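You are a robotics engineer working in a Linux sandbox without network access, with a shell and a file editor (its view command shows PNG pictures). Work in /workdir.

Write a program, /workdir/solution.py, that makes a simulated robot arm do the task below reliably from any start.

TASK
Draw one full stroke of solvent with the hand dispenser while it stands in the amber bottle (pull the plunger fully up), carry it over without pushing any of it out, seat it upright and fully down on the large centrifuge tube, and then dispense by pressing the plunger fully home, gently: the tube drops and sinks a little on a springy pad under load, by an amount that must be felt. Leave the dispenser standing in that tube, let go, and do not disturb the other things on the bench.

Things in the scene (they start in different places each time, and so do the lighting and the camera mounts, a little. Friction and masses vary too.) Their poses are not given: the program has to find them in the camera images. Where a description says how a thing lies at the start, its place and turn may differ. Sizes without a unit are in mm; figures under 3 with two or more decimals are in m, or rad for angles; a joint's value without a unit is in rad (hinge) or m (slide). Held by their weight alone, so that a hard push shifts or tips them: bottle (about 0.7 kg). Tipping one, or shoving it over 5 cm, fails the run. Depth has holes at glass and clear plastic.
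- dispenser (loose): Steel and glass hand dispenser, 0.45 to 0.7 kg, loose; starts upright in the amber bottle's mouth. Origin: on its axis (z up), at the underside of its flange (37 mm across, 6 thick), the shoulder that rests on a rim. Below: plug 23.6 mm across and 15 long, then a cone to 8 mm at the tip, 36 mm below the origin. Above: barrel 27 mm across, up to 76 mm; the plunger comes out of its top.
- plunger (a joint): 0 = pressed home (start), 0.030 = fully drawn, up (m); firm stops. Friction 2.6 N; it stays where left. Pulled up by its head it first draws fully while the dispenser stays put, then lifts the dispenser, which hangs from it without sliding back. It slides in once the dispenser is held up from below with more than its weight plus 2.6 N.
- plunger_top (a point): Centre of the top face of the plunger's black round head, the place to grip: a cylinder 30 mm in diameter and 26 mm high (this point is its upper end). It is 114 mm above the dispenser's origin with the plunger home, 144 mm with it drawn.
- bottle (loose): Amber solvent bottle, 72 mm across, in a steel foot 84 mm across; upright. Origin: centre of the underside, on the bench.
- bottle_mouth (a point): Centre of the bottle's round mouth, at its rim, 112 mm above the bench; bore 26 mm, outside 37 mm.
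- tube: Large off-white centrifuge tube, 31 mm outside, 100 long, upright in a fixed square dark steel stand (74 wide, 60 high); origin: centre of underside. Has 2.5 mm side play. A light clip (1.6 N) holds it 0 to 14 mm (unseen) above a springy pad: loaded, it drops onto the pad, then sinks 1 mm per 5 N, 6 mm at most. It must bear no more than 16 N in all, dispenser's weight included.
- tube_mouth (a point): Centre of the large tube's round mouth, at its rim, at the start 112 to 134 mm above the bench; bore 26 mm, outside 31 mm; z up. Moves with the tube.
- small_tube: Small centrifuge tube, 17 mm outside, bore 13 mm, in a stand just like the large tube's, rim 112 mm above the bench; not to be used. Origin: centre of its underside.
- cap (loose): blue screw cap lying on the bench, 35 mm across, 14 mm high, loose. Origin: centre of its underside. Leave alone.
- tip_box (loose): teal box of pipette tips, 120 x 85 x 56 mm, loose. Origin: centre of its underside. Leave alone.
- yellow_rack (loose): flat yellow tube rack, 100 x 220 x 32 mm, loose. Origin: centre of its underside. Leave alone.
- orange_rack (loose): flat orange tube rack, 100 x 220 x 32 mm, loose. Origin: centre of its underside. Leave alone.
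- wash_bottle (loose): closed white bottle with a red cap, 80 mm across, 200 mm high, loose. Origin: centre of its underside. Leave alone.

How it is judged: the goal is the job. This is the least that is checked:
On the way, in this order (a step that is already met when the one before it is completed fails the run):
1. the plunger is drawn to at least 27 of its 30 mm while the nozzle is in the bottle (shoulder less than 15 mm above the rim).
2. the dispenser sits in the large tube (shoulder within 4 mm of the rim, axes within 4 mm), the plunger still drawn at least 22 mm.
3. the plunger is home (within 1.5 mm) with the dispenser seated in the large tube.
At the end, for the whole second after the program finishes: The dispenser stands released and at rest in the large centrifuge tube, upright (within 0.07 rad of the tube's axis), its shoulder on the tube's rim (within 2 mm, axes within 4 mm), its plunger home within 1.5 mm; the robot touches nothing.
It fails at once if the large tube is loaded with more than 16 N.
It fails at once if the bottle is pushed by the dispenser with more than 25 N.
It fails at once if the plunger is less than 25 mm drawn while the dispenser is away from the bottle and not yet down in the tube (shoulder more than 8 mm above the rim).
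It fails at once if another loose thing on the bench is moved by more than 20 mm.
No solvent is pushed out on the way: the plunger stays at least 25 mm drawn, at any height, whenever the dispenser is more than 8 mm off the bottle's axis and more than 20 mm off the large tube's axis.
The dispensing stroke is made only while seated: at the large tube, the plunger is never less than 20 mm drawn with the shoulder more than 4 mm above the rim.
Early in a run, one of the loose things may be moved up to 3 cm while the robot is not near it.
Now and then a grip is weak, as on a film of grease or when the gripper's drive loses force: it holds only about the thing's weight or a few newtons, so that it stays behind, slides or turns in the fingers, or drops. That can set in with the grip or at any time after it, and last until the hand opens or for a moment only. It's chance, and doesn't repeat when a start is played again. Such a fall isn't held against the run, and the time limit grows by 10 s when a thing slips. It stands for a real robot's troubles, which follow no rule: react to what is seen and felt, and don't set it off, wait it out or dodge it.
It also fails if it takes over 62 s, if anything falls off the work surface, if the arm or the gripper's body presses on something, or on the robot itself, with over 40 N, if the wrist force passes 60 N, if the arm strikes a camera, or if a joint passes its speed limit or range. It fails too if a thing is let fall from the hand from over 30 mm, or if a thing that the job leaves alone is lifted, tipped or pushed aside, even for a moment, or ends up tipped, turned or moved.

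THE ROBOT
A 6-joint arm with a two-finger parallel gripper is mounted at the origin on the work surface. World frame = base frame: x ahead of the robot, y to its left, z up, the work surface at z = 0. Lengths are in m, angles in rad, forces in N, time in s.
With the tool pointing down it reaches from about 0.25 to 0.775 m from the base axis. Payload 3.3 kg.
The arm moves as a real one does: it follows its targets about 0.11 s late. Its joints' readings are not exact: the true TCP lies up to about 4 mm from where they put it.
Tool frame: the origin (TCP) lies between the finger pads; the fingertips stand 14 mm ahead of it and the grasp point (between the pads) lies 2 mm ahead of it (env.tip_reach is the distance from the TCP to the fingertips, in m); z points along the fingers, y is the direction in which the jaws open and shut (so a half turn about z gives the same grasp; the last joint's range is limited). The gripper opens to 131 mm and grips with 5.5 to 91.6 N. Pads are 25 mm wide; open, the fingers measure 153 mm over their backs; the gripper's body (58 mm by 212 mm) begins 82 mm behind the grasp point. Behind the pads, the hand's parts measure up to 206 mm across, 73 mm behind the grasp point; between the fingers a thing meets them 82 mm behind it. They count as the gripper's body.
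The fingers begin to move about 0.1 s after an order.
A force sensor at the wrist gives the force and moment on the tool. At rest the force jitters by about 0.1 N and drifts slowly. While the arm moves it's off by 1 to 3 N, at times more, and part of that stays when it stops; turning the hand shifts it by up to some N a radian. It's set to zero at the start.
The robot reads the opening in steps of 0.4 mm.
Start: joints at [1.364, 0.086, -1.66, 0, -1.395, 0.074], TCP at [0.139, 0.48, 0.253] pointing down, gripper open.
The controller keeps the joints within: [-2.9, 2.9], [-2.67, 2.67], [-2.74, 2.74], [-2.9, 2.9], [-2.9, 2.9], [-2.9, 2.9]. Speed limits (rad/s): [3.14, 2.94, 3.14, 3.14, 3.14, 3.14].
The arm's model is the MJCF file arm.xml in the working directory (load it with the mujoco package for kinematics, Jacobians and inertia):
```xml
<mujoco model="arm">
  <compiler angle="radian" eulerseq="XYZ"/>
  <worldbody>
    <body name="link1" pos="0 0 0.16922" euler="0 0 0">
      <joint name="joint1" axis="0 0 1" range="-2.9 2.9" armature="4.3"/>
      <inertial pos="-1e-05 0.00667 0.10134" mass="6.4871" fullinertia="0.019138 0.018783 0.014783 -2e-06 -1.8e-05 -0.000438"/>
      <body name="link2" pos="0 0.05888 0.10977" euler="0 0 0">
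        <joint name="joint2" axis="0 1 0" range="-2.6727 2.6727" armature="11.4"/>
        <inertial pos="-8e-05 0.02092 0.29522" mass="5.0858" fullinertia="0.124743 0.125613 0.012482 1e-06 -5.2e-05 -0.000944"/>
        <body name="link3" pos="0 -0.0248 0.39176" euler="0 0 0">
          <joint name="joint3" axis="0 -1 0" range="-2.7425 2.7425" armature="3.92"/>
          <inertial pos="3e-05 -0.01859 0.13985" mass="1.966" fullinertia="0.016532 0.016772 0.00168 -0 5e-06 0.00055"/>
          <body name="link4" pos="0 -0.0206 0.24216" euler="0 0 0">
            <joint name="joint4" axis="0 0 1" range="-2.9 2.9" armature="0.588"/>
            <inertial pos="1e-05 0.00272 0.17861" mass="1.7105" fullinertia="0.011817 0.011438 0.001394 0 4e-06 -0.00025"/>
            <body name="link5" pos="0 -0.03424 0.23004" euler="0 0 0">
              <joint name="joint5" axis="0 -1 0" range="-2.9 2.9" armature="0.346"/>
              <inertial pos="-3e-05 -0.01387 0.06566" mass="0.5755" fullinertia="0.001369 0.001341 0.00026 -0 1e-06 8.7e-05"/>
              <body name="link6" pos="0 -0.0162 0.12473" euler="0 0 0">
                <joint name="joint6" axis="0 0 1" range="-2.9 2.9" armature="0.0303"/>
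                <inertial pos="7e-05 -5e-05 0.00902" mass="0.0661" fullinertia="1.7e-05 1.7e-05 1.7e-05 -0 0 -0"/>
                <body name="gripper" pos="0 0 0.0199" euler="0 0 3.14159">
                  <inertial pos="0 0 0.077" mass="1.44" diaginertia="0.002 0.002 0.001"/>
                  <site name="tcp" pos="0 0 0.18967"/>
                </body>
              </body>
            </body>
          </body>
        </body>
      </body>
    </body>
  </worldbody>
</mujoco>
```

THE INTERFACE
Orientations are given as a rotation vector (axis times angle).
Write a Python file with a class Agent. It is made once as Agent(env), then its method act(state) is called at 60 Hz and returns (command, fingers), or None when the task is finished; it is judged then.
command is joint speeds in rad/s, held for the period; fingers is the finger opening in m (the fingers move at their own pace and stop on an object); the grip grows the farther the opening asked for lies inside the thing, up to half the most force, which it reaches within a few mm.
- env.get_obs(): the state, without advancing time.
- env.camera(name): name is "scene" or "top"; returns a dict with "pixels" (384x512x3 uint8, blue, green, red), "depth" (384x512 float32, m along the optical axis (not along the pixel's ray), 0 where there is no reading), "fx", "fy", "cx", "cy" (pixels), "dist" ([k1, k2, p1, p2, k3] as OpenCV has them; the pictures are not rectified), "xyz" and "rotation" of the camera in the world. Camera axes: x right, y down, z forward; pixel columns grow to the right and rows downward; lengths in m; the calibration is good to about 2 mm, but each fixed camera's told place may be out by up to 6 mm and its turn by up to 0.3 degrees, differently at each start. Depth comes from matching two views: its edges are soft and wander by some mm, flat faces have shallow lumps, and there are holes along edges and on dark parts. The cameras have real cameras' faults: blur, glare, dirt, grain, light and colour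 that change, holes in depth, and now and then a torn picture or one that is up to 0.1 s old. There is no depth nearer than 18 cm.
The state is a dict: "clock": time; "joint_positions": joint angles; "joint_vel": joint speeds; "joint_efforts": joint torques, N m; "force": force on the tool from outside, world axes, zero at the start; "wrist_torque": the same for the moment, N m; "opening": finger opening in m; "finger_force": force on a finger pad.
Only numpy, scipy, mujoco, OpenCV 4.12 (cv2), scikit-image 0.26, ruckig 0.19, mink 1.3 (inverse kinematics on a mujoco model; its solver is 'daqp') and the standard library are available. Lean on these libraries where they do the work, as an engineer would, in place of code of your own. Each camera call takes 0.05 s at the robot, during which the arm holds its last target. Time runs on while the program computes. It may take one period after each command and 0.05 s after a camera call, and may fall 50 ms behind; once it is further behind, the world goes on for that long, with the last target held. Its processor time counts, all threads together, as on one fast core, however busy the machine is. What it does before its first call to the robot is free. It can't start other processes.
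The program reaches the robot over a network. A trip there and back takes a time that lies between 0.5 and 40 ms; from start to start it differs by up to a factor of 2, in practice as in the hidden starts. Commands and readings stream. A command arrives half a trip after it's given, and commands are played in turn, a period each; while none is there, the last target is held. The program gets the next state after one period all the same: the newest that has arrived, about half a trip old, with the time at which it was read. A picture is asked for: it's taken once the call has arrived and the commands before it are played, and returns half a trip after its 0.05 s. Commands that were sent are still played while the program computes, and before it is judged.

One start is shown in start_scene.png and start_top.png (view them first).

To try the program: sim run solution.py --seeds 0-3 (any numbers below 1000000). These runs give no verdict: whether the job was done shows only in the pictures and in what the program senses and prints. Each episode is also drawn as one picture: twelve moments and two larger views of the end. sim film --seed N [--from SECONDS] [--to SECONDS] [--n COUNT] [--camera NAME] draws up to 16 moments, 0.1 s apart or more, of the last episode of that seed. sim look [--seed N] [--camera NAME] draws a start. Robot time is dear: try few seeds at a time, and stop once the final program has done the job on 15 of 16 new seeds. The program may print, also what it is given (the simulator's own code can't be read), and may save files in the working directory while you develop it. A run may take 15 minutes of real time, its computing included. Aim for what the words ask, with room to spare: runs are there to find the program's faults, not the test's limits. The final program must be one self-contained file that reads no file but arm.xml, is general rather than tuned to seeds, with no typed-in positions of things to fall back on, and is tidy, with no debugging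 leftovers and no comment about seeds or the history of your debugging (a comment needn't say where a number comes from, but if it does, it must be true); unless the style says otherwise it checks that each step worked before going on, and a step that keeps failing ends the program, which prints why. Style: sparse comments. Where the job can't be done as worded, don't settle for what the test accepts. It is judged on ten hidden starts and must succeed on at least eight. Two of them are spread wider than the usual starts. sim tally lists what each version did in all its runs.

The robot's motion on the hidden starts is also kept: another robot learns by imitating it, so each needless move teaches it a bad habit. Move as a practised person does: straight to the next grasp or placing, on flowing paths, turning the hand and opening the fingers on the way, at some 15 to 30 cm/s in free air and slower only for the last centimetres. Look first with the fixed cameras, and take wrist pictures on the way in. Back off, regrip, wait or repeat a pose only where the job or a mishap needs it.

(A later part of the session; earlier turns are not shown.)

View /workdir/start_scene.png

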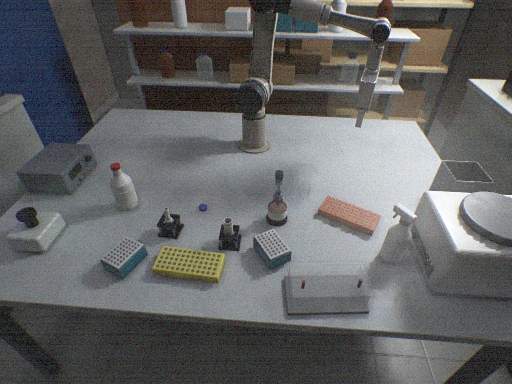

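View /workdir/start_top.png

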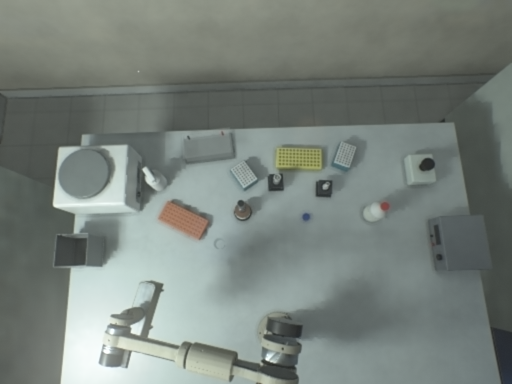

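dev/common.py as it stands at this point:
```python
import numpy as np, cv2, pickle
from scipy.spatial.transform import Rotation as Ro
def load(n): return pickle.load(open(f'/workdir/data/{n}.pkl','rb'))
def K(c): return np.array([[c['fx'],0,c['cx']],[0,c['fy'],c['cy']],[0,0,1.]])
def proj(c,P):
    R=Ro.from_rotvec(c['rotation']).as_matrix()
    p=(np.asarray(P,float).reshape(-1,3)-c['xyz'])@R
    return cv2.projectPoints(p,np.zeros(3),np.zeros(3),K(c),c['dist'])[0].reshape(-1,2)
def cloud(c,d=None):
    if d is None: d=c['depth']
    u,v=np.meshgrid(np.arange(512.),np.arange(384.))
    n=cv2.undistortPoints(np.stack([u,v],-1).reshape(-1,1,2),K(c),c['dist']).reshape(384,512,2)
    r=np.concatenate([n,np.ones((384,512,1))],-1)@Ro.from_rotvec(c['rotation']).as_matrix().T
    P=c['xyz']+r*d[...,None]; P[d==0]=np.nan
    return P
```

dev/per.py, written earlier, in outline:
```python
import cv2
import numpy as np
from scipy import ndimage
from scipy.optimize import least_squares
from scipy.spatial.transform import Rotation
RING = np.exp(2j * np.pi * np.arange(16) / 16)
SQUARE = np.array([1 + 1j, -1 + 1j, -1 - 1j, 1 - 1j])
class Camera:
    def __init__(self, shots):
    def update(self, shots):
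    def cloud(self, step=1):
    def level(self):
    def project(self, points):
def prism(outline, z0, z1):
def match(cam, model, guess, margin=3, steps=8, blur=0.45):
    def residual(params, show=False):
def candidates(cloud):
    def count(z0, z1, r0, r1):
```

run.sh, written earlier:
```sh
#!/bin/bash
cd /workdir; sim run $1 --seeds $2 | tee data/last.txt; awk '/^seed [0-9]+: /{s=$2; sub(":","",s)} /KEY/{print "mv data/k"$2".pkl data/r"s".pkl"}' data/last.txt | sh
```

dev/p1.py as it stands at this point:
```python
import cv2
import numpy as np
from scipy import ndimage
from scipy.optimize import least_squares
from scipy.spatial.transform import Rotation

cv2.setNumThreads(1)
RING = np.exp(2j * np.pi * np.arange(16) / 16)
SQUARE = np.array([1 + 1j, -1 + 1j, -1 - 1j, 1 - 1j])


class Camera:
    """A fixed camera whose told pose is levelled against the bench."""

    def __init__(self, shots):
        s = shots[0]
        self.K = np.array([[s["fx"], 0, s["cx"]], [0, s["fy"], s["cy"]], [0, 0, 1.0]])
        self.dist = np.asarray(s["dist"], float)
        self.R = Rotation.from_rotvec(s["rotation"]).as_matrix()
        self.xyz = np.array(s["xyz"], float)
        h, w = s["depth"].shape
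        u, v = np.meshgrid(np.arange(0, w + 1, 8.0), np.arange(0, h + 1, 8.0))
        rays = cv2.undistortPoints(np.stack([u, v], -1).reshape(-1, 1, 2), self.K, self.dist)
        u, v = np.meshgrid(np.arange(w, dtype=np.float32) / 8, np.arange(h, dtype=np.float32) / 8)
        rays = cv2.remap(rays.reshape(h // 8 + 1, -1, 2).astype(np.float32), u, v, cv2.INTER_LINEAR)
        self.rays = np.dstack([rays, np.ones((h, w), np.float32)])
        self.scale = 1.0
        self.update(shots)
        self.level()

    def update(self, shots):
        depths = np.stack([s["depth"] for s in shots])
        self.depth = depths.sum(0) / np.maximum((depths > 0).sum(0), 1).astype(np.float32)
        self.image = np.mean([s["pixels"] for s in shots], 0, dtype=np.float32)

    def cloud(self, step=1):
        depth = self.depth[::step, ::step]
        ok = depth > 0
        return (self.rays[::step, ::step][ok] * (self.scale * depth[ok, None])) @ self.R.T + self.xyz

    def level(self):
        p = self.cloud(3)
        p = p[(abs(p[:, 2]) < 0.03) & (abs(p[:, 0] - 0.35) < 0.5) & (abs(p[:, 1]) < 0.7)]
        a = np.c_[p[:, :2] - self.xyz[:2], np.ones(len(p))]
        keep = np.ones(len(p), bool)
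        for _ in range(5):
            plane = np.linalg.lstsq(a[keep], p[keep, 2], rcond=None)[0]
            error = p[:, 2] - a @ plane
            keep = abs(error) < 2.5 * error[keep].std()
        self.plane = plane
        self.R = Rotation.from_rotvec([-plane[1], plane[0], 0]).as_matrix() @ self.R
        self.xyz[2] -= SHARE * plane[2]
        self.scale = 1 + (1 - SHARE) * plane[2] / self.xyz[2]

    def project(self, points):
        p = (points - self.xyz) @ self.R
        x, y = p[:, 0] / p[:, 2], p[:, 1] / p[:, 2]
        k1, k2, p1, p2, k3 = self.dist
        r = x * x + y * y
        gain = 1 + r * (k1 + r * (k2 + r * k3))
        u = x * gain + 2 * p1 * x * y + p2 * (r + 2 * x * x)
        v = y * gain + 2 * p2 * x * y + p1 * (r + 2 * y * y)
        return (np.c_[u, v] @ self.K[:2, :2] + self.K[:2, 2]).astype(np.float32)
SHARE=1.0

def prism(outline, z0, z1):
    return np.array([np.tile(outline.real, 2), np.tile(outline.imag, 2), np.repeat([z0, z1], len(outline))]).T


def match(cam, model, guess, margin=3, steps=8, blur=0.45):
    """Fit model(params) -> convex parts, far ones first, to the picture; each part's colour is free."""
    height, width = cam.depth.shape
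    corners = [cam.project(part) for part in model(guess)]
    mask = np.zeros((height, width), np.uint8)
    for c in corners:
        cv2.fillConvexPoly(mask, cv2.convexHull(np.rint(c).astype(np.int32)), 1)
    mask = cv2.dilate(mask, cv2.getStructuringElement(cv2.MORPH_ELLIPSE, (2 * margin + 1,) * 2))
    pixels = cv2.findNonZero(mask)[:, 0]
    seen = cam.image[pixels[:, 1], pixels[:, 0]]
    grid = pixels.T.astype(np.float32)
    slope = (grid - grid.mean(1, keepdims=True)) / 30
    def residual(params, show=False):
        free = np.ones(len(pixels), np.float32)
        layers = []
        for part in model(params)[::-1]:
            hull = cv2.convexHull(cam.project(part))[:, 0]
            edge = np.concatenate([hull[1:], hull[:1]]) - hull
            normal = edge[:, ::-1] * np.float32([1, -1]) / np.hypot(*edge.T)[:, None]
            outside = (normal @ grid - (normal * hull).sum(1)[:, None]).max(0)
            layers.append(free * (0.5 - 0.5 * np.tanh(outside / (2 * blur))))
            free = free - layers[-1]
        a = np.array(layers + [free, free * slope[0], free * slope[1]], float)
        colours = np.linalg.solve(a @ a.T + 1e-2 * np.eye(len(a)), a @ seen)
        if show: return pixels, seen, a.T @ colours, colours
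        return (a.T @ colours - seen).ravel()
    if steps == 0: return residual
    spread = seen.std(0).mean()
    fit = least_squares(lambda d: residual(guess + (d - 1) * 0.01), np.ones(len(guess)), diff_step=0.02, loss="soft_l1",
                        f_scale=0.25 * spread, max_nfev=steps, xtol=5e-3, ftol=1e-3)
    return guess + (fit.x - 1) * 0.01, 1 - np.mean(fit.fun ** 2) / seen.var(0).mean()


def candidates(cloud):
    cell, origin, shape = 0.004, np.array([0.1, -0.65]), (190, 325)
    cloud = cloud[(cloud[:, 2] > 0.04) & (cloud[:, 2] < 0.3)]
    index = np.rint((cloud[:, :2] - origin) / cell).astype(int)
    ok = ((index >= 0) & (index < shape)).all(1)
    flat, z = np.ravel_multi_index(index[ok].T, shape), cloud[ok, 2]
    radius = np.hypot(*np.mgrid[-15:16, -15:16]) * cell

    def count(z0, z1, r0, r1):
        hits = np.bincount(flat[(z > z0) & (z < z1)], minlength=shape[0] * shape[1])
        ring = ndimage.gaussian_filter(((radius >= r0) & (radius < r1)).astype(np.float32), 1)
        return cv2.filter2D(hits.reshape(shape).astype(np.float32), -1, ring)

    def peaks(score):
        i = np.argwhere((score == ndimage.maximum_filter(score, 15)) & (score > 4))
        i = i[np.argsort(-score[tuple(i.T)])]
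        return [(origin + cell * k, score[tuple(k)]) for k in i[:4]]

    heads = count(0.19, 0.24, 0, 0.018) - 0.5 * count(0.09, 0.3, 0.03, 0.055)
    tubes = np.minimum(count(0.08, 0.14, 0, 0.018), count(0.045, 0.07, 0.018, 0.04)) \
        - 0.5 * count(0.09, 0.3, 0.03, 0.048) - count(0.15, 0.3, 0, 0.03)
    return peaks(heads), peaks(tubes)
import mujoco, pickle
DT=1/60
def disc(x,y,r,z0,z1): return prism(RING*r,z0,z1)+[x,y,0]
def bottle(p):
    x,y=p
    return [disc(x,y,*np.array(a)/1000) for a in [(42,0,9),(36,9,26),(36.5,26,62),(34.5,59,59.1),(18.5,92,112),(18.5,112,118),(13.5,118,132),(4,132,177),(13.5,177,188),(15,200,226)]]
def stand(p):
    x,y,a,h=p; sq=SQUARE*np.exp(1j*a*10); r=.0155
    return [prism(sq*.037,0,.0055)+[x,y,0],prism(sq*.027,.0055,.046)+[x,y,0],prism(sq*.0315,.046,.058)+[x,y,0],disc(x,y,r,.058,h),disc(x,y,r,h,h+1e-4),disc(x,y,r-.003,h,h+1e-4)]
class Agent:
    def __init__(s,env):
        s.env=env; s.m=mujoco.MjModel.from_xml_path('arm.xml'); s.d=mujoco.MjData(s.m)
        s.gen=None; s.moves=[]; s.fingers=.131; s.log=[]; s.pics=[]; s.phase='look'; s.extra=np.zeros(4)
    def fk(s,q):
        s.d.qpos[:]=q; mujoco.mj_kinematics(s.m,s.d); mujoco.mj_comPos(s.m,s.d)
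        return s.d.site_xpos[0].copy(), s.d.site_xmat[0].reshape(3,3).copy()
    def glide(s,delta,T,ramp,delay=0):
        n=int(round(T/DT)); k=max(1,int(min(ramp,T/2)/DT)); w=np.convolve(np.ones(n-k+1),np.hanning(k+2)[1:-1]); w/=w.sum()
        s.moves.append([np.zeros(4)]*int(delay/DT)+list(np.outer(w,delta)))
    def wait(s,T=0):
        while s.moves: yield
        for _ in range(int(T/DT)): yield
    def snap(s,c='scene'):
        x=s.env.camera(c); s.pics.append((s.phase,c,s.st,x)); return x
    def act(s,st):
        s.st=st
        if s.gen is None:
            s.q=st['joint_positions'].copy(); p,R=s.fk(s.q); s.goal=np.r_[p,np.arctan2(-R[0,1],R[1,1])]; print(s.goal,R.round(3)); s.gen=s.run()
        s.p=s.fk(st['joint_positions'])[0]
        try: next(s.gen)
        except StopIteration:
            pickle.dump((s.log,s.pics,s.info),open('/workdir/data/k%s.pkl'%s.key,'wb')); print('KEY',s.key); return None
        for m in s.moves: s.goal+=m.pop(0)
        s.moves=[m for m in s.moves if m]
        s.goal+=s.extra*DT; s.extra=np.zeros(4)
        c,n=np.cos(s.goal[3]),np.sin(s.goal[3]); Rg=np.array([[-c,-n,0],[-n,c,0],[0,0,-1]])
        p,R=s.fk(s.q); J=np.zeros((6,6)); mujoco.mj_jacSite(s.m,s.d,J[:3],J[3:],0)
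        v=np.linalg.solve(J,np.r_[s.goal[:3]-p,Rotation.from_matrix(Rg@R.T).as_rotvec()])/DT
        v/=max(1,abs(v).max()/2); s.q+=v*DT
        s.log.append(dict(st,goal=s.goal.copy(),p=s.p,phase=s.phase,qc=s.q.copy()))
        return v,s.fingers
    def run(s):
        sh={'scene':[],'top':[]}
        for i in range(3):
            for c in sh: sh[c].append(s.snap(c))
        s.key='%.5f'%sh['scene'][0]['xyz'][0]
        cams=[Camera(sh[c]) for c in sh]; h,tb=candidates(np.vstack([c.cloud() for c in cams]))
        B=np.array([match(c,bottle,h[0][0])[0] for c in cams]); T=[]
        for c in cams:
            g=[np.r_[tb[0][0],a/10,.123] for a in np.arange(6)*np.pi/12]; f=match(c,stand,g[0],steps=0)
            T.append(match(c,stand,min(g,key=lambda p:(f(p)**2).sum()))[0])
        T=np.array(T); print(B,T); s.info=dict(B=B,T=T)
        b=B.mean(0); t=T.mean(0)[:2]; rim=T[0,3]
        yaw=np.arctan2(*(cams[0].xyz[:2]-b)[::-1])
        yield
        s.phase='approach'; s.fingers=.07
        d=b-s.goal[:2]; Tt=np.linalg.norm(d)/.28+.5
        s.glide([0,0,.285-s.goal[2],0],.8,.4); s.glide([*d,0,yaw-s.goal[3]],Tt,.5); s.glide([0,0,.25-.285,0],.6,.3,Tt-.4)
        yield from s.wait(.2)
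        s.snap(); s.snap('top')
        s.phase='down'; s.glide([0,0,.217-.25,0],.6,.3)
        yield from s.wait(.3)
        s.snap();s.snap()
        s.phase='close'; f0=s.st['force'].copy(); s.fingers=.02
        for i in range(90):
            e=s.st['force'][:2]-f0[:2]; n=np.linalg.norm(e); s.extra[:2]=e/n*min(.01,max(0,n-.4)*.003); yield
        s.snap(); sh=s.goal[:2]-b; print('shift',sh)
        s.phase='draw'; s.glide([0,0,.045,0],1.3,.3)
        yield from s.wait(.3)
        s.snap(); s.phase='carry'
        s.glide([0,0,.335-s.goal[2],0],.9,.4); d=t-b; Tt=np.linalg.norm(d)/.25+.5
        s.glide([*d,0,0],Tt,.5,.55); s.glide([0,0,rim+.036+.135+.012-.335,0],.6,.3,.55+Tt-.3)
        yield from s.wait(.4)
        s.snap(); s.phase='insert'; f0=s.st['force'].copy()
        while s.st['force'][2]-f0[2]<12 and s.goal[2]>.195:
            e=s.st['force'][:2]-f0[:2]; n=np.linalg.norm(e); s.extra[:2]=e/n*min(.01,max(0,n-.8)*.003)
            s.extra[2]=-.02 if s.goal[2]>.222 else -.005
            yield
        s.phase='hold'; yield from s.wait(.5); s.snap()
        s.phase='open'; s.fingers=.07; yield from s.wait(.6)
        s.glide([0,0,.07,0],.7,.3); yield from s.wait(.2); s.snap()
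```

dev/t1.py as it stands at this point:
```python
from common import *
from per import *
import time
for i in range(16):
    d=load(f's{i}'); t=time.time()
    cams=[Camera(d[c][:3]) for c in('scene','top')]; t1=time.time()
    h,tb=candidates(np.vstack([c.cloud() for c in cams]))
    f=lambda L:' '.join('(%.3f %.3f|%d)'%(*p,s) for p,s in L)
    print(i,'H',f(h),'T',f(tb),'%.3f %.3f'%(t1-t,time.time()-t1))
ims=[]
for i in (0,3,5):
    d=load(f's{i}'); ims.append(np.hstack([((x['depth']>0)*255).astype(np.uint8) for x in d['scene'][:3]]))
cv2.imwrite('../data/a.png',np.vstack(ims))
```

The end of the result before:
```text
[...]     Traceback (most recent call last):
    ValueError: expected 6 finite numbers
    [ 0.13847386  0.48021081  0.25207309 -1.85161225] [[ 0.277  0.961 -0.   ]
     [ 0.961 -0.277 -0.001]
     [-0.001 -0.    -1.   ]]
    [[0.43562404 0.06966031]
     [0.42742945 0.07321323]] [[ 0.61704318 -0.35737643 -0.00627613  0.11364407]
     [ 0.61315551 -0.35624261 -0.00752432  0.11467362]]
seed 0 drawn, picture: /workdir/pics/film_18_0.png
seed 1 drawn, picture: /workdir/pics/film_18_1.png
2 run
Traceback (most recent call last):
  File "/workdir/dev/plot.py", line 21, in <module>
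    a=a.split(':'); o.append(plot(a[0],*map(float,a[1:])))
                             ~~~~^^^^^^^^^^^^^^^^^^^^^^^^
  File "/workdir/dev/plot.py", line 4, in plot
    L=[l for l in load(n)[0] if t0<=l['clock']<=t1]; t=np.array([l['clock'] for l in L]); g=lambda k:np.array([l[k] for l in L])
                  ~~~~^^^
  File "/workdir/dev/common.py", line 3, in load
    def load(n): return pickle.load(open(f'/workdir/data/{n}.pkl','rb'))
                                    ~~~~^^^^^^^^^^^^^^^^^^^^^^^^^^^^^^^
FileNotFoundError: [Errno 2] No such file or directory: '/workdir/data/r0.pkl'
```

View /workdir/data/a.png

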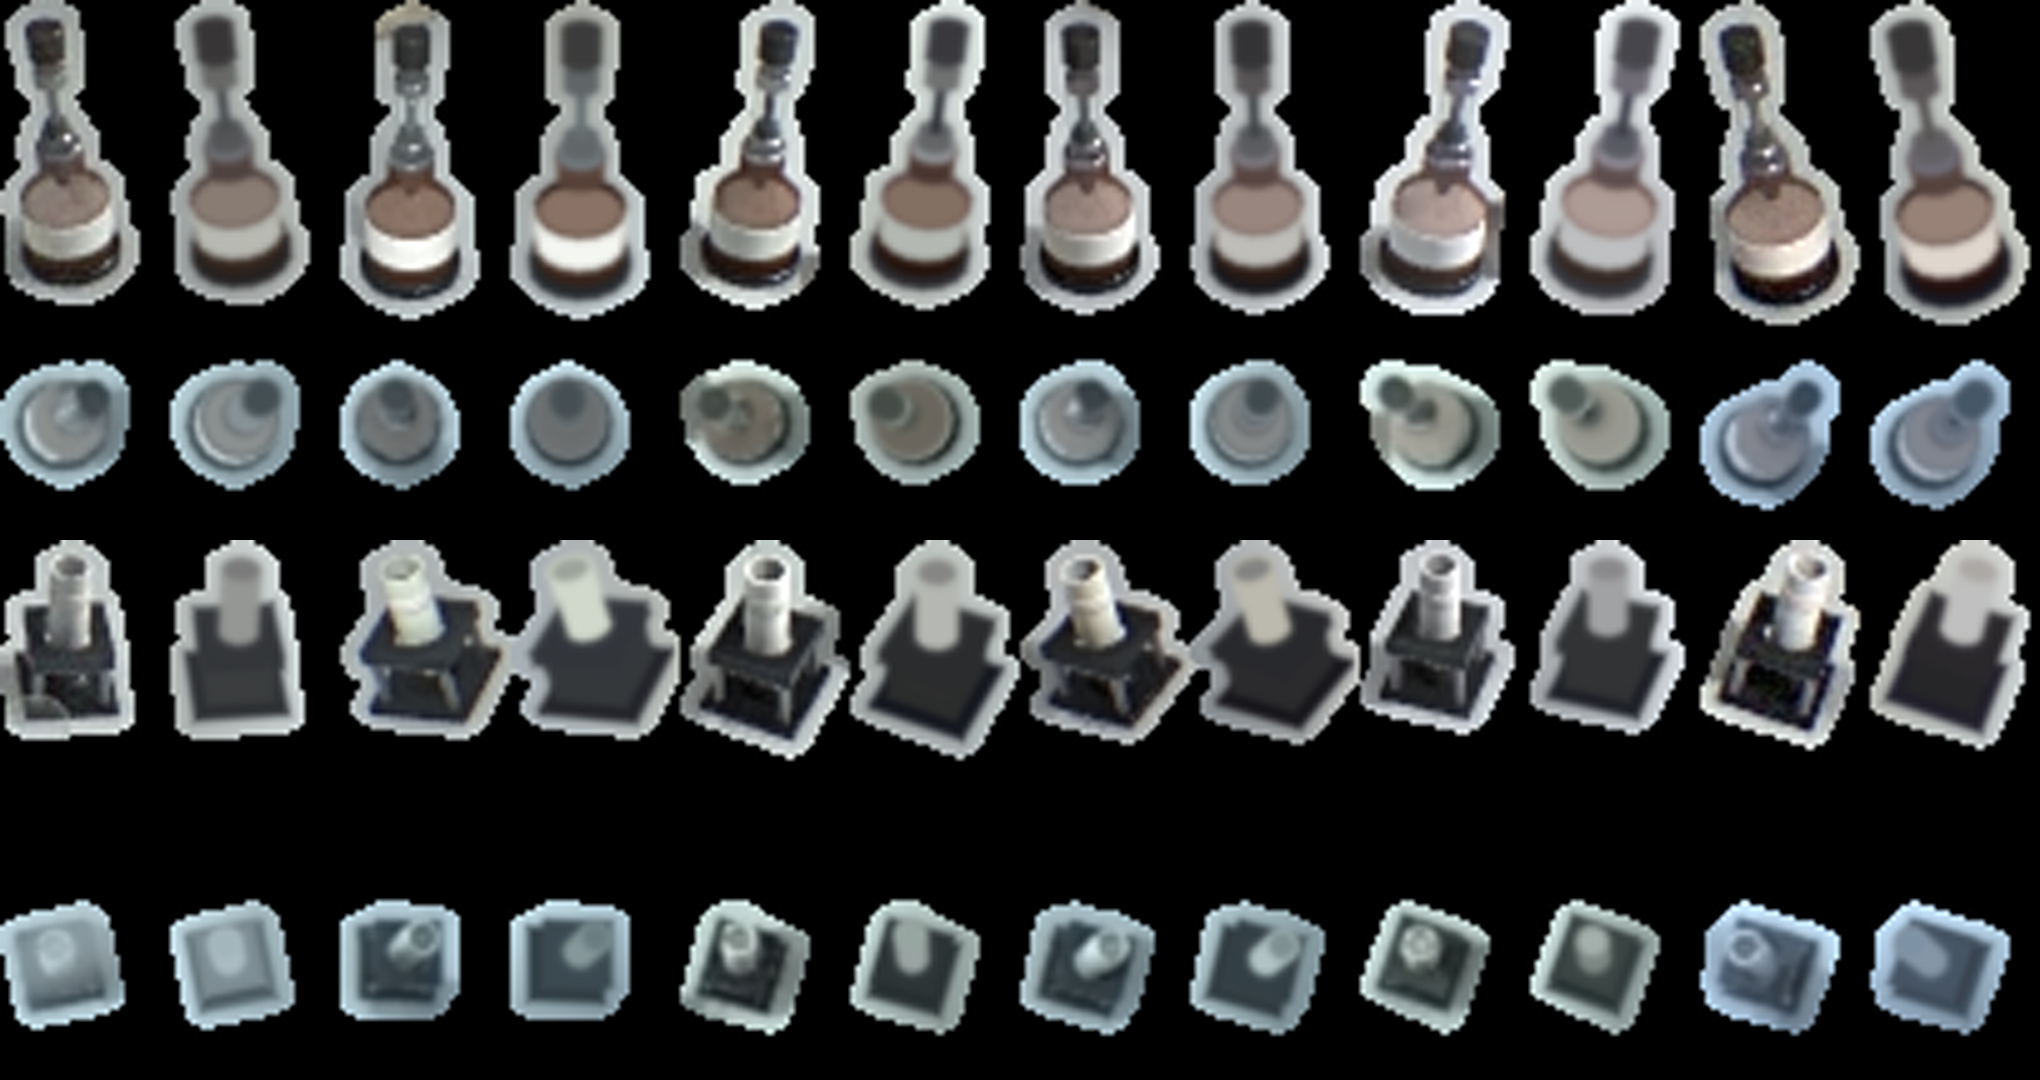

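```bash
cd /workdir/dev; sed -i 's/n=np.linalg.norm(e);/n=np.linalg.norm(e)+1e-9;/; s/\[::-1\])$/[::-1])-np.pi/' p1.py; grep -n "np.pi" p1.py; ./run.sh dev/p1.py 0-1; python plot.py r0 r1
```

View /workdir/data/a.png

```text
8:RING = np.exp(2j * np.pi * np.arange(16) / 16)
174:            g=[np.r_[tb[0][0],a/10,.123] for a in np.arange(6)*np.pi/12]; f=match(c,stand,g[0],steps=0)
178:        yaw=np.arctan2(*(cams[0].xyz[:2]-b)[::-1])-np.pi
seed 0: ran (18.98 s, 0.09 s of it while the program computed)
  peaks (forces smoothed over 0.04 s; joint_speed as a share of its limit): {'wrist_N': 7.4, 'joint_speed': 0.26}
  printed:
    [ 0.13847714  0.48021606  0.25208624 -1.85159392] [[ 0.277  0.961 -0.   ]
     [ 0.961 -0.277 -0.001]
     [-0.001 -0.    -1.   ]]
    [[ 0.44243695 -0.14217566]
     [ 0.4497013  -0.14014046]] [[0.51230625 0.11712257 0.01774159 0.12252317]
     [0.51926373 0.11778223 0.01790703 0.12479198]]
    shift [3.29405941e-05 2.64865517e-05]
    KEY 1.41145
seed 1: ran (19.42 s, 0.1 s of it while the program computed)
  peaks (forces smoothed over 0.04 s; joint_speed as a share of its limit): {'wrist_N': 7.78, 'joint_speed': 0.28}
  printed:
    [ 0.13847386  0.48021081  0.25207309 -1.85161225] [[ 0.277  0.961 -0.   ]
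     [ 0.961 -0.277 -0.001]
     [-0.001 -0.    -1.   ]]
    [[0.43562404 0.06966031]
     [0.42742945 0.07321323]] [[ 0.61704318 -0.35737643 -0.00627613  0.11364407]
     [ 0.61315551 -0.35624261 -0.00752432  0.11467362]]
    shift [-0.00056871 -0.00019208]
    KEY 1.41424
seed 0 drawn, picture: /workdir/pics/film_20_0.png
seed 1 drawn, picture: /workdir/pics/film_20_1.png
2 run
```

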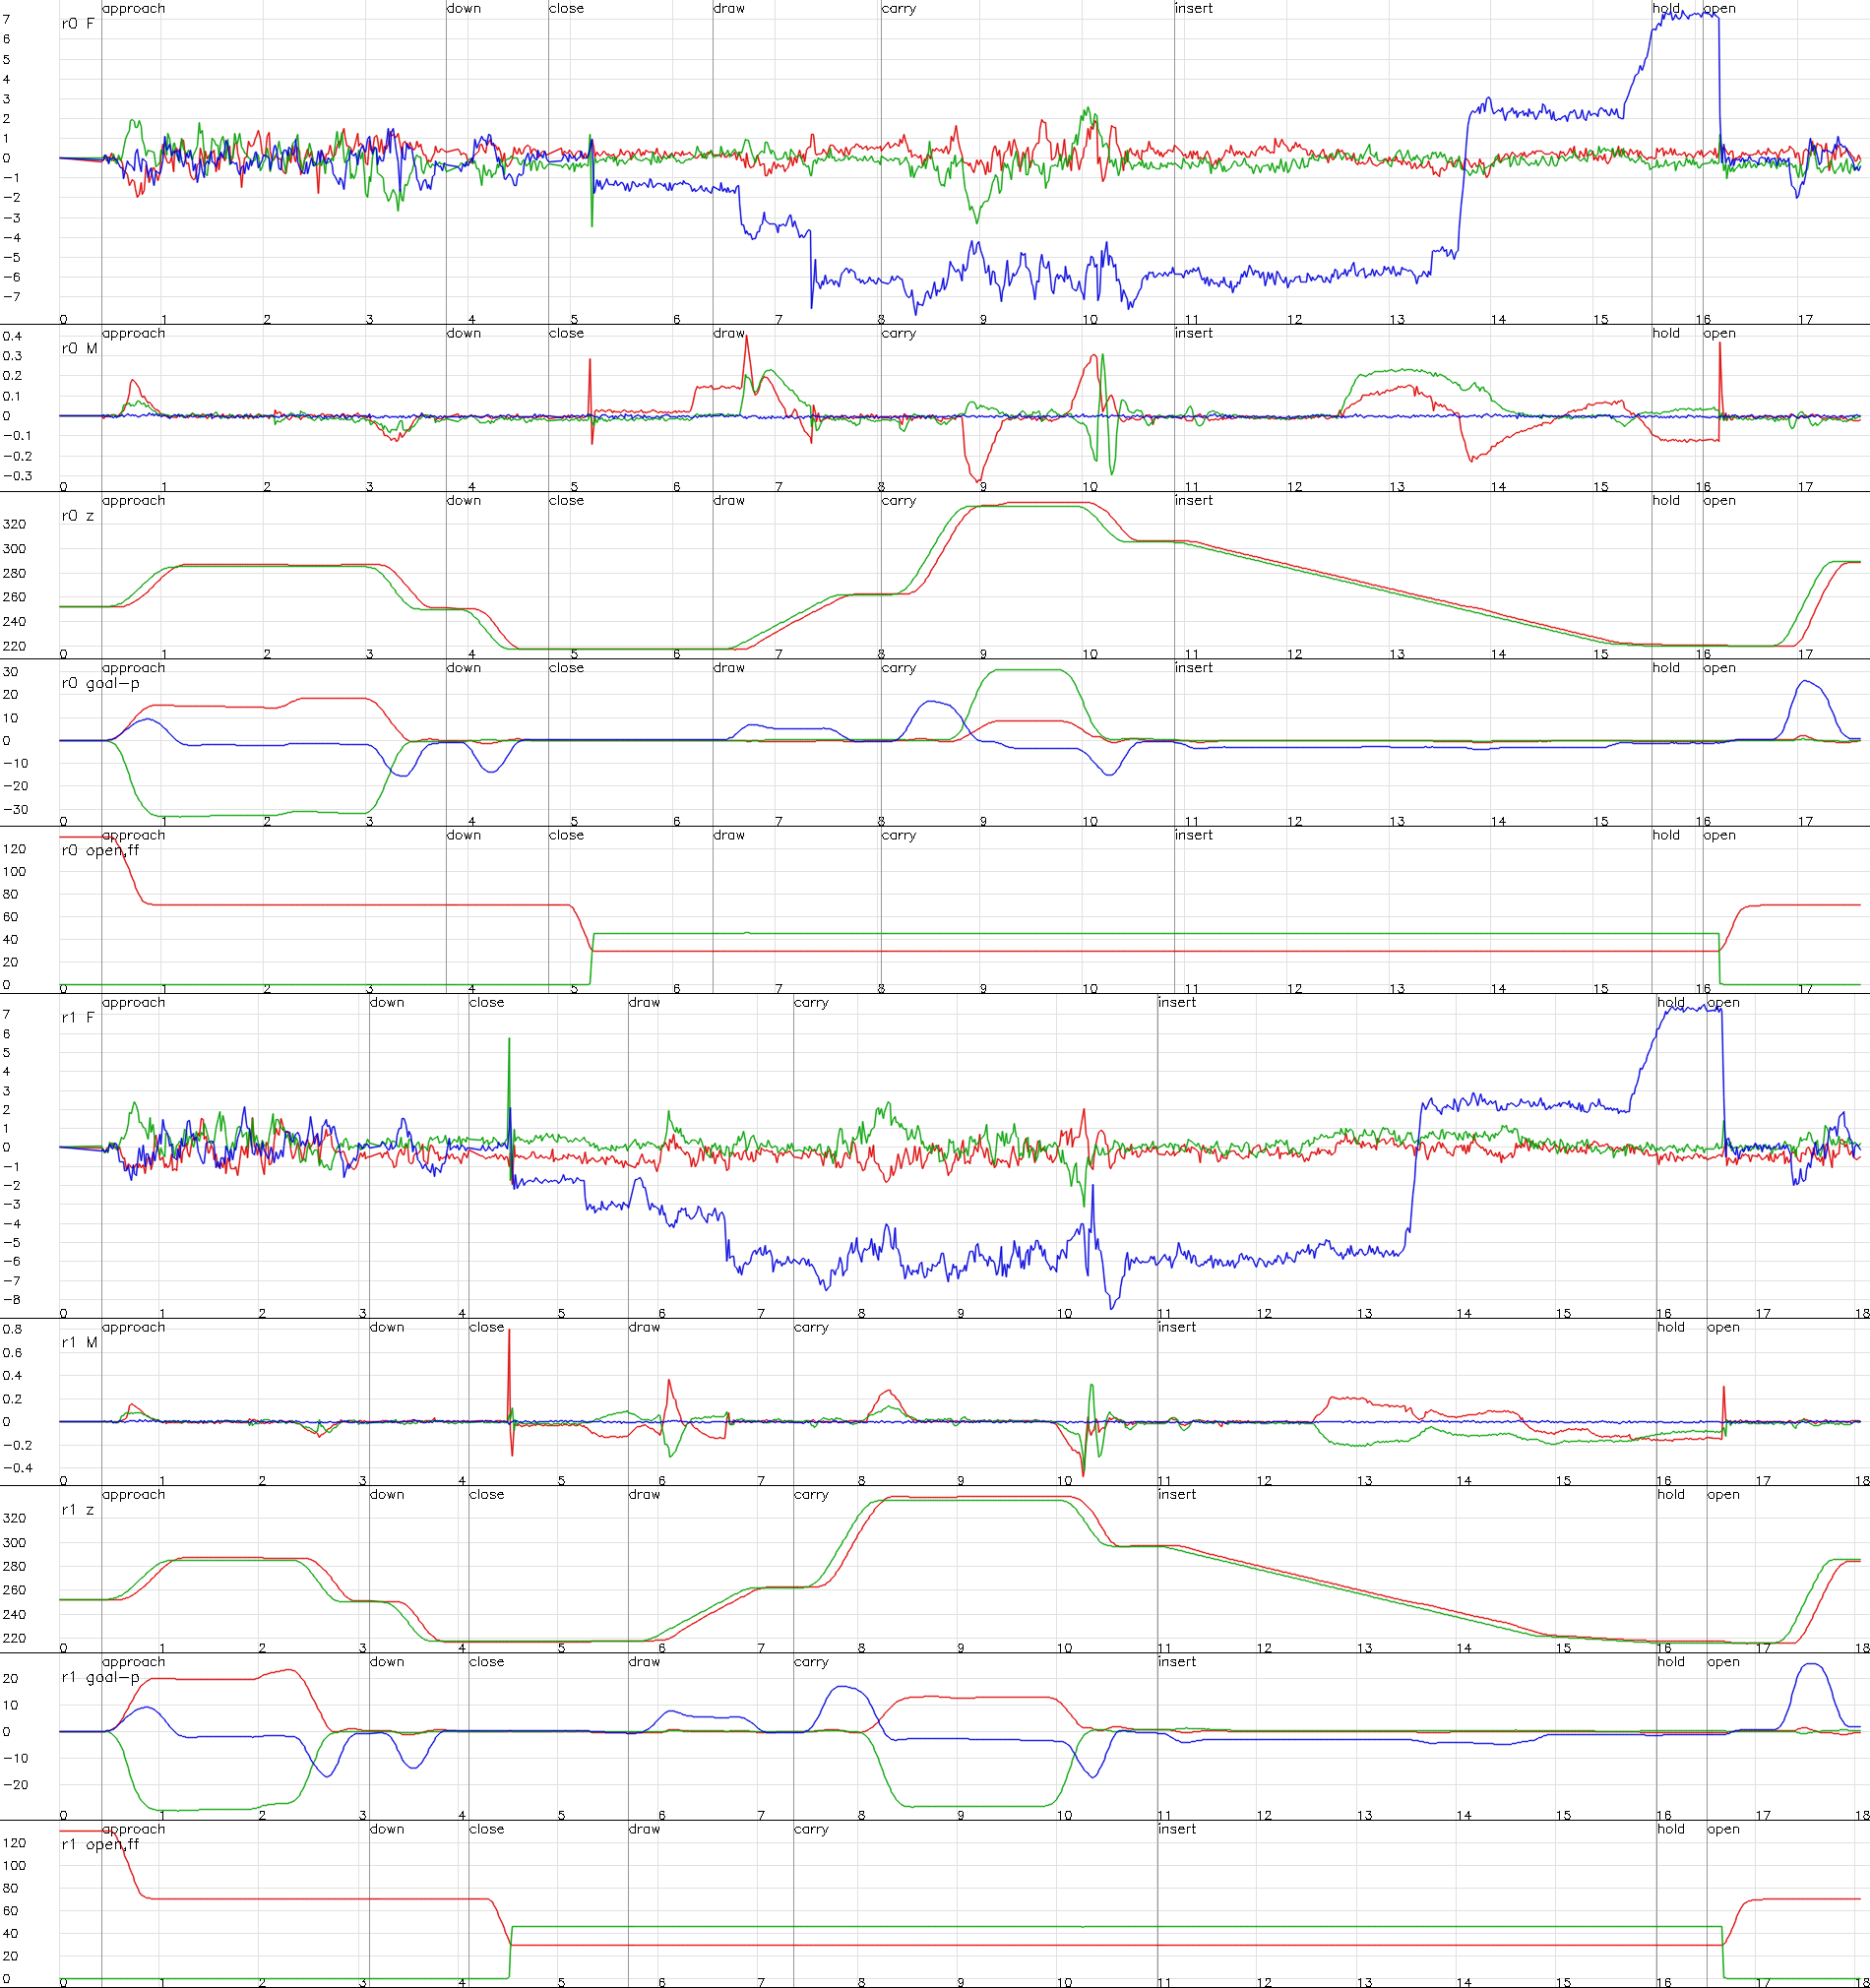

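```bash
cd /workdir/dev; cat > pics.py <<'E'
from common import *
import sys, mujoco
m=mujoco.MjModel.from_xml_path('../arm.xml'); D=mujoco.MjData(m)
def fk(q):
    D.qpos[:]=q; mujoco.mj_kinematics(m,D); return D.site_xpos[0].copy(),D.site_xmat[0].reshape(3,3).copy()
if __name__=='__main__':
  rows=[]
  for n in sys.argv[1:]:
    row=[]
    for ph,c,st,x in load(n)[1][6:]:
        if c=='top': continue
        p,_=fk(st['joint_positions']); u,v=proj(x,p)[0].astype(int)
        im=x['pixels'][v-30:v+75,u-24:u+24].astype(float); im=(np.clip(im/np.percentile(im,98),0,1)**.7*255).astype(np.uint8)
        im=cv2.resize(im,None,fx=6,fy=6,interpolation=cv2.INTER_CUBIC); cv2.putText(im,ph,(4,620),0,.6,(0,0,255)); 
        cv2.circle(im,tuple(((proj(x,p)[0]-[u-24,v-30]+.5)*6).astype(int)),2,(0,0,255),-1); row.append(im)
    row=row[:1]+row[2:]; row=(row+[0*im]*7)[:7]; rows.append(np.hstack(row))
  cv2.imwrite('../data/a.png',np.vstack(rows))
E
python pics.py r0 r1
```

View /workdir/data/a.png

View /workdir/pics/film_20_1.png

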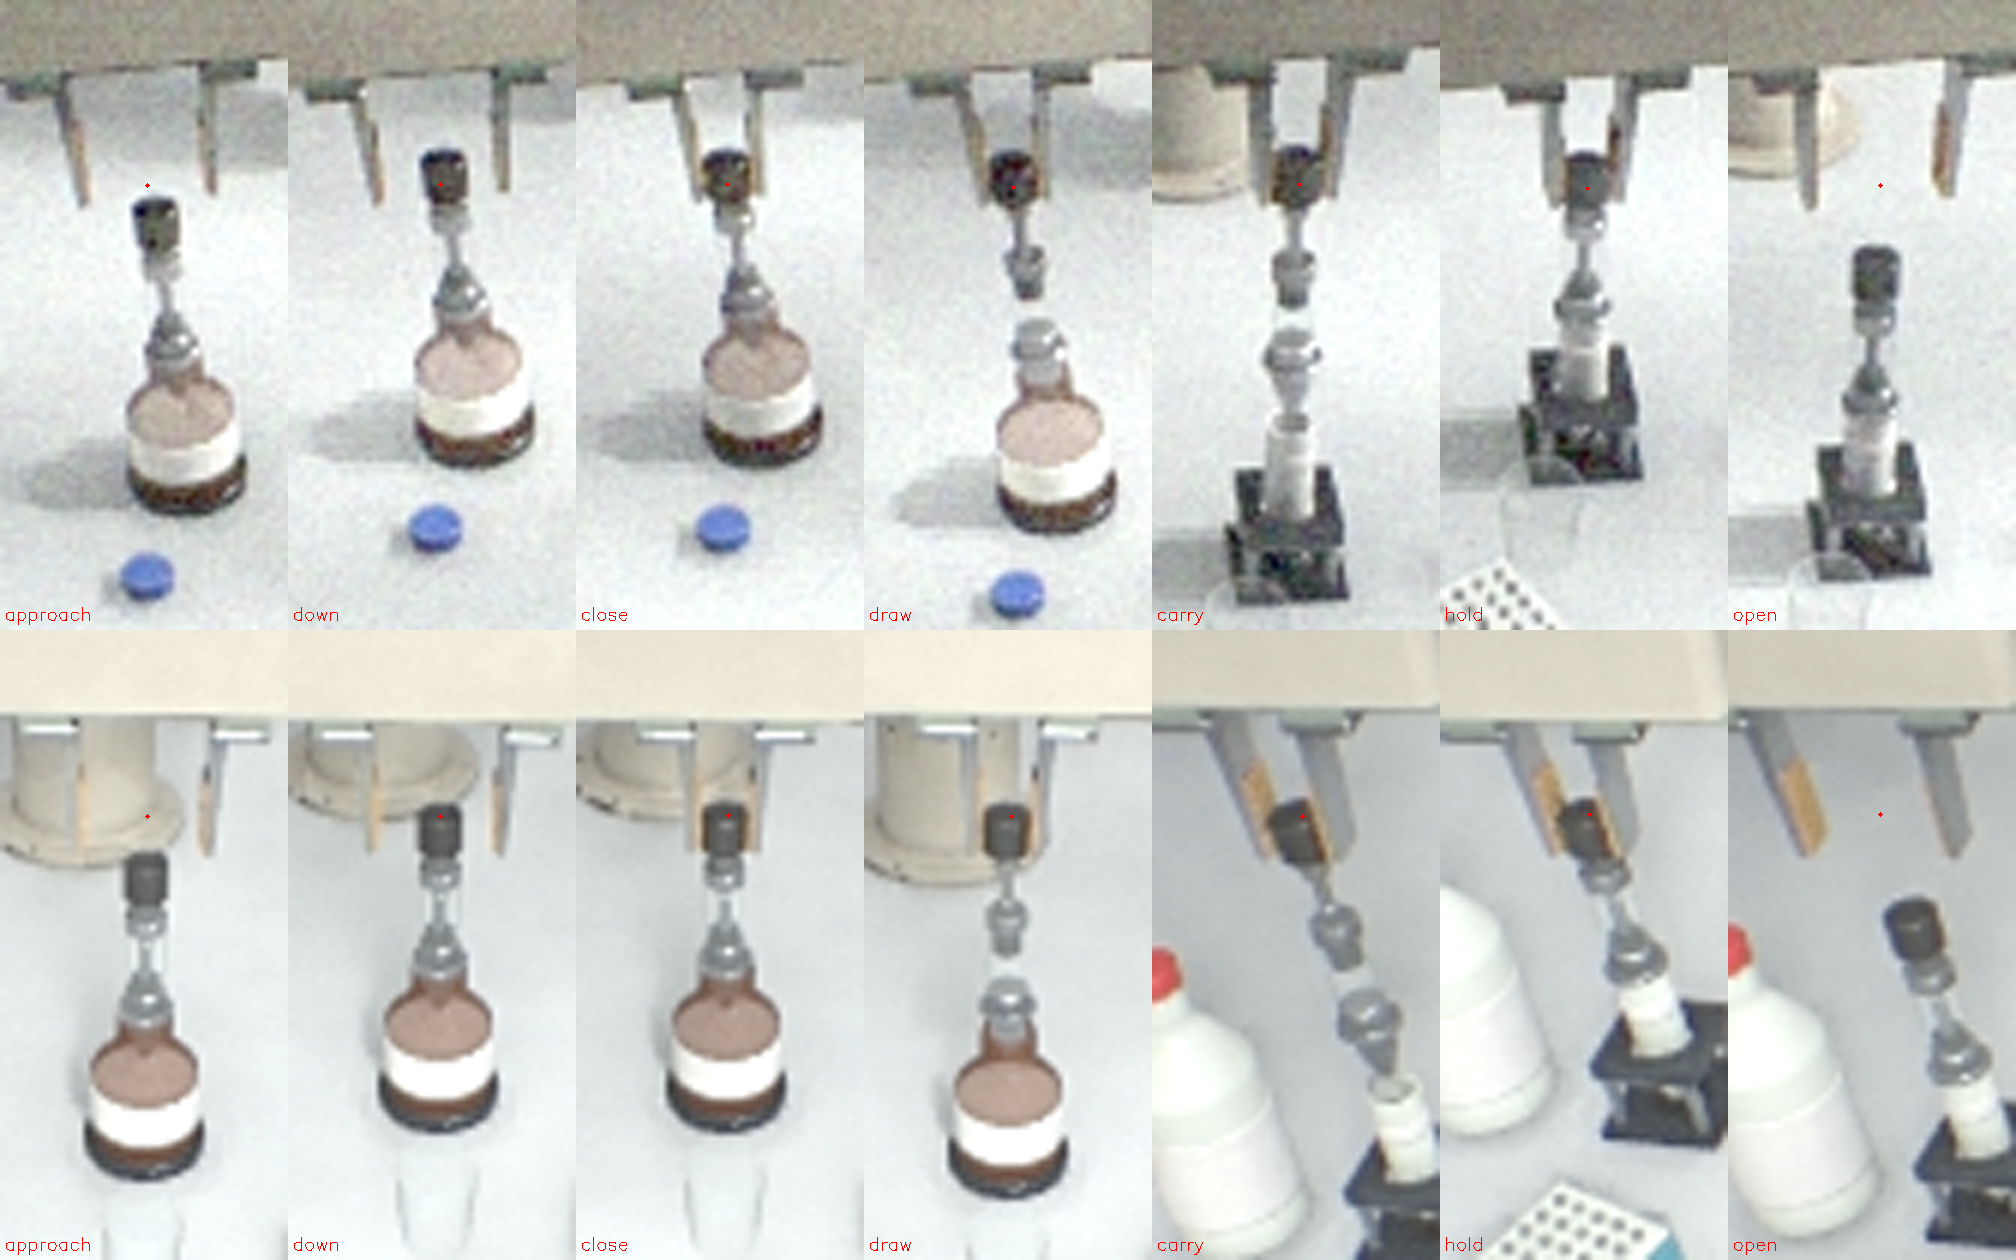

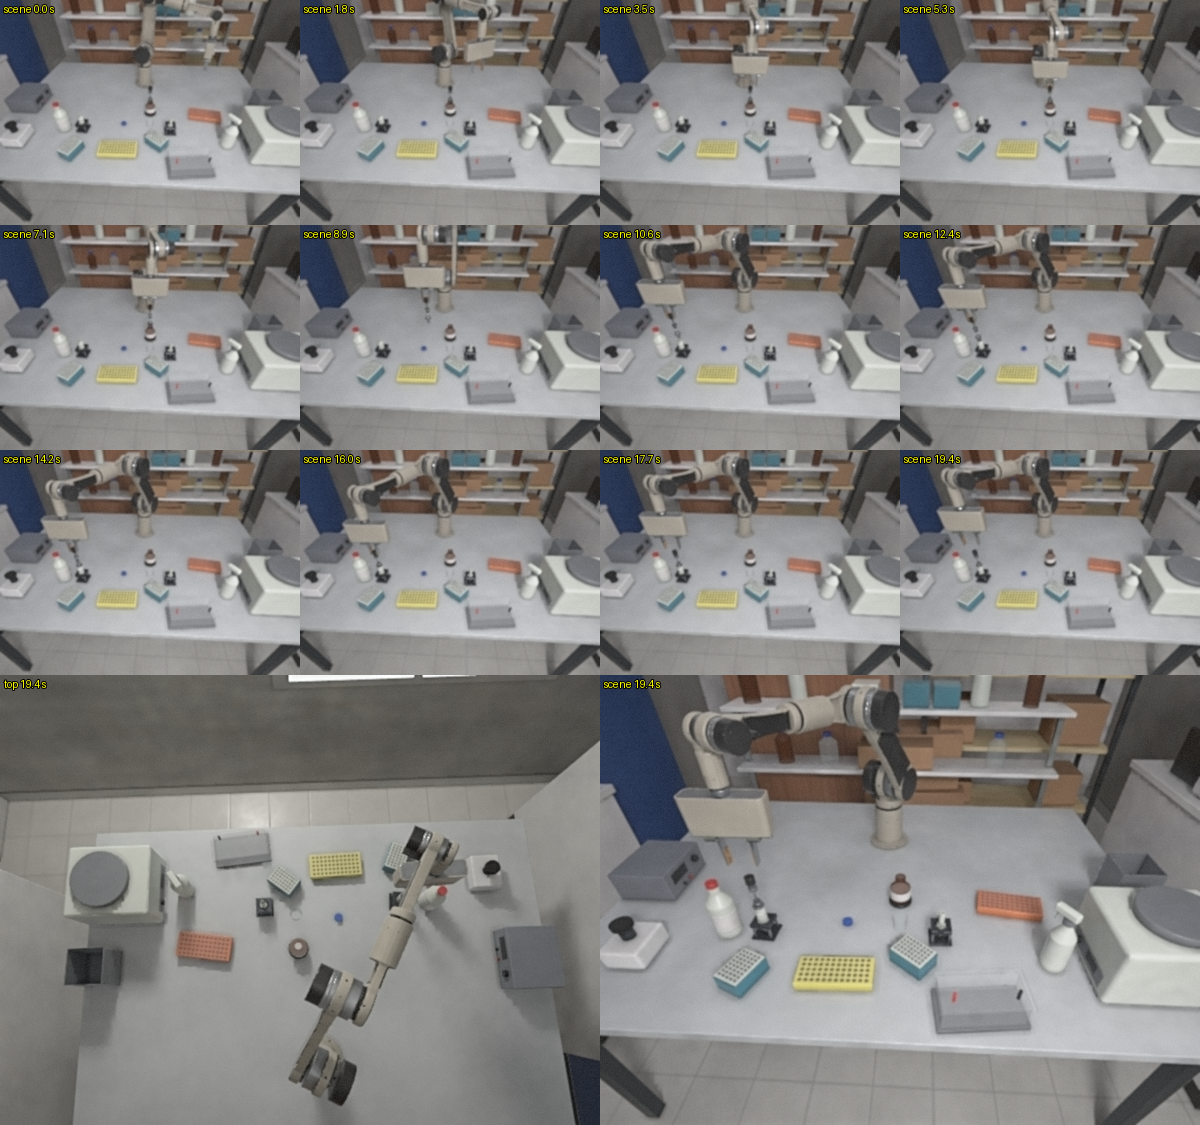

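```bash
cd /workdir/dev; cat > t4.py <<'E'
from pics import *
import per; per.SHARE=.6
ims=[]
for n in ('r0','r1'):
    L,pics,info=load(n); cam=per.Camera([x for ph,c,st,x in pics[:6] if c=='scene']); row=[]; print(info['B'][0]-info['B'].mean(0))
    for ph,c,st,x in pics[6:]:
        if c=='top': continue
        cam.update([x]); p,R=fk(st['joint_positions']); Q=(cam.cloud()-p)@R; Q=Q[(abs(Q[:,0])<.08)&(abs(Q[:,1])<.14)&(Q[:,2]>-.22)&(Q[:,2]<.2)]
        b=Q[(Q[:,2]<-.1)&(Q[:,2]>-.155)]; x0=np.median(b[abs(b[:,1])<.07,0]); e=b[abs(b[:,0]-x0)<.02,1]
        print(ph,round(x0*1000,1),np.round(np.percentile(e,[2,98])*1000,1),round(np.percentile(e,[2,98]).mean()*1000,1),round(e.mean()*1000,1),len(e))
        im=np.zeros((430,450,3),np.uint8); im[(Q[:,2]*1000+220).astype(int),(Q[:,1]*1000+140).astype(int)]=255; im[(Q[:,2]*1000+220).astype(int),(Q[:,0]*1000+365).astype(int)]=255
        row.append(im)
    ims.append(np.hstack([row[0],row[1],row[4],row[5]]))
cv2.imwrite('../data/a.png',np.vstack(ims))
E
python t4.py
```

View /workdir/data/a.png

```text
[-0.00363217 -0.0010176 ]
approach 21.7 [-90.2 101.1] 5.4 6.6 902
down 22.3 [-93.2 100.6] 3.7 4.2 857
down 22.5 [-93.1 100.3] 3.6 4.2 831
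close 21.8 [-92.9 100.7] 3.9 4.7 866
draw 21.7 [-89.4 101. ] 5.8 7.4 901
carry 23.6 [-87.2 107. ] 9.9 12.1 1090
hold 24.5 [-89.1 105.2] 8.0 10.6 921
open 23.6 [-88.9 106.7] 8.9 10.9 1049
[ 0.00409729 -0.00177646]
approach 30.5 [-89.2 101.6] 6.2 6.3 938
down 30.0 [-91.7 100.4] 4.4 5.3 892
down 30.0 [-88.5 101.4] 6.5 6.5 876
close 30.5 [-89.1 102.1] 6.5 6.6 873
draw 30.8 [-90.3 101.1] 5.4 4.9 951
carry 29.2 [-101.4   94.8] -3.3 -5.8 1301
hold 29.1 [-102.6   93.4] -4.6 -7.0 1095
open 29.5 [-103.4   94.4] -4.5 -6.3 1243
```

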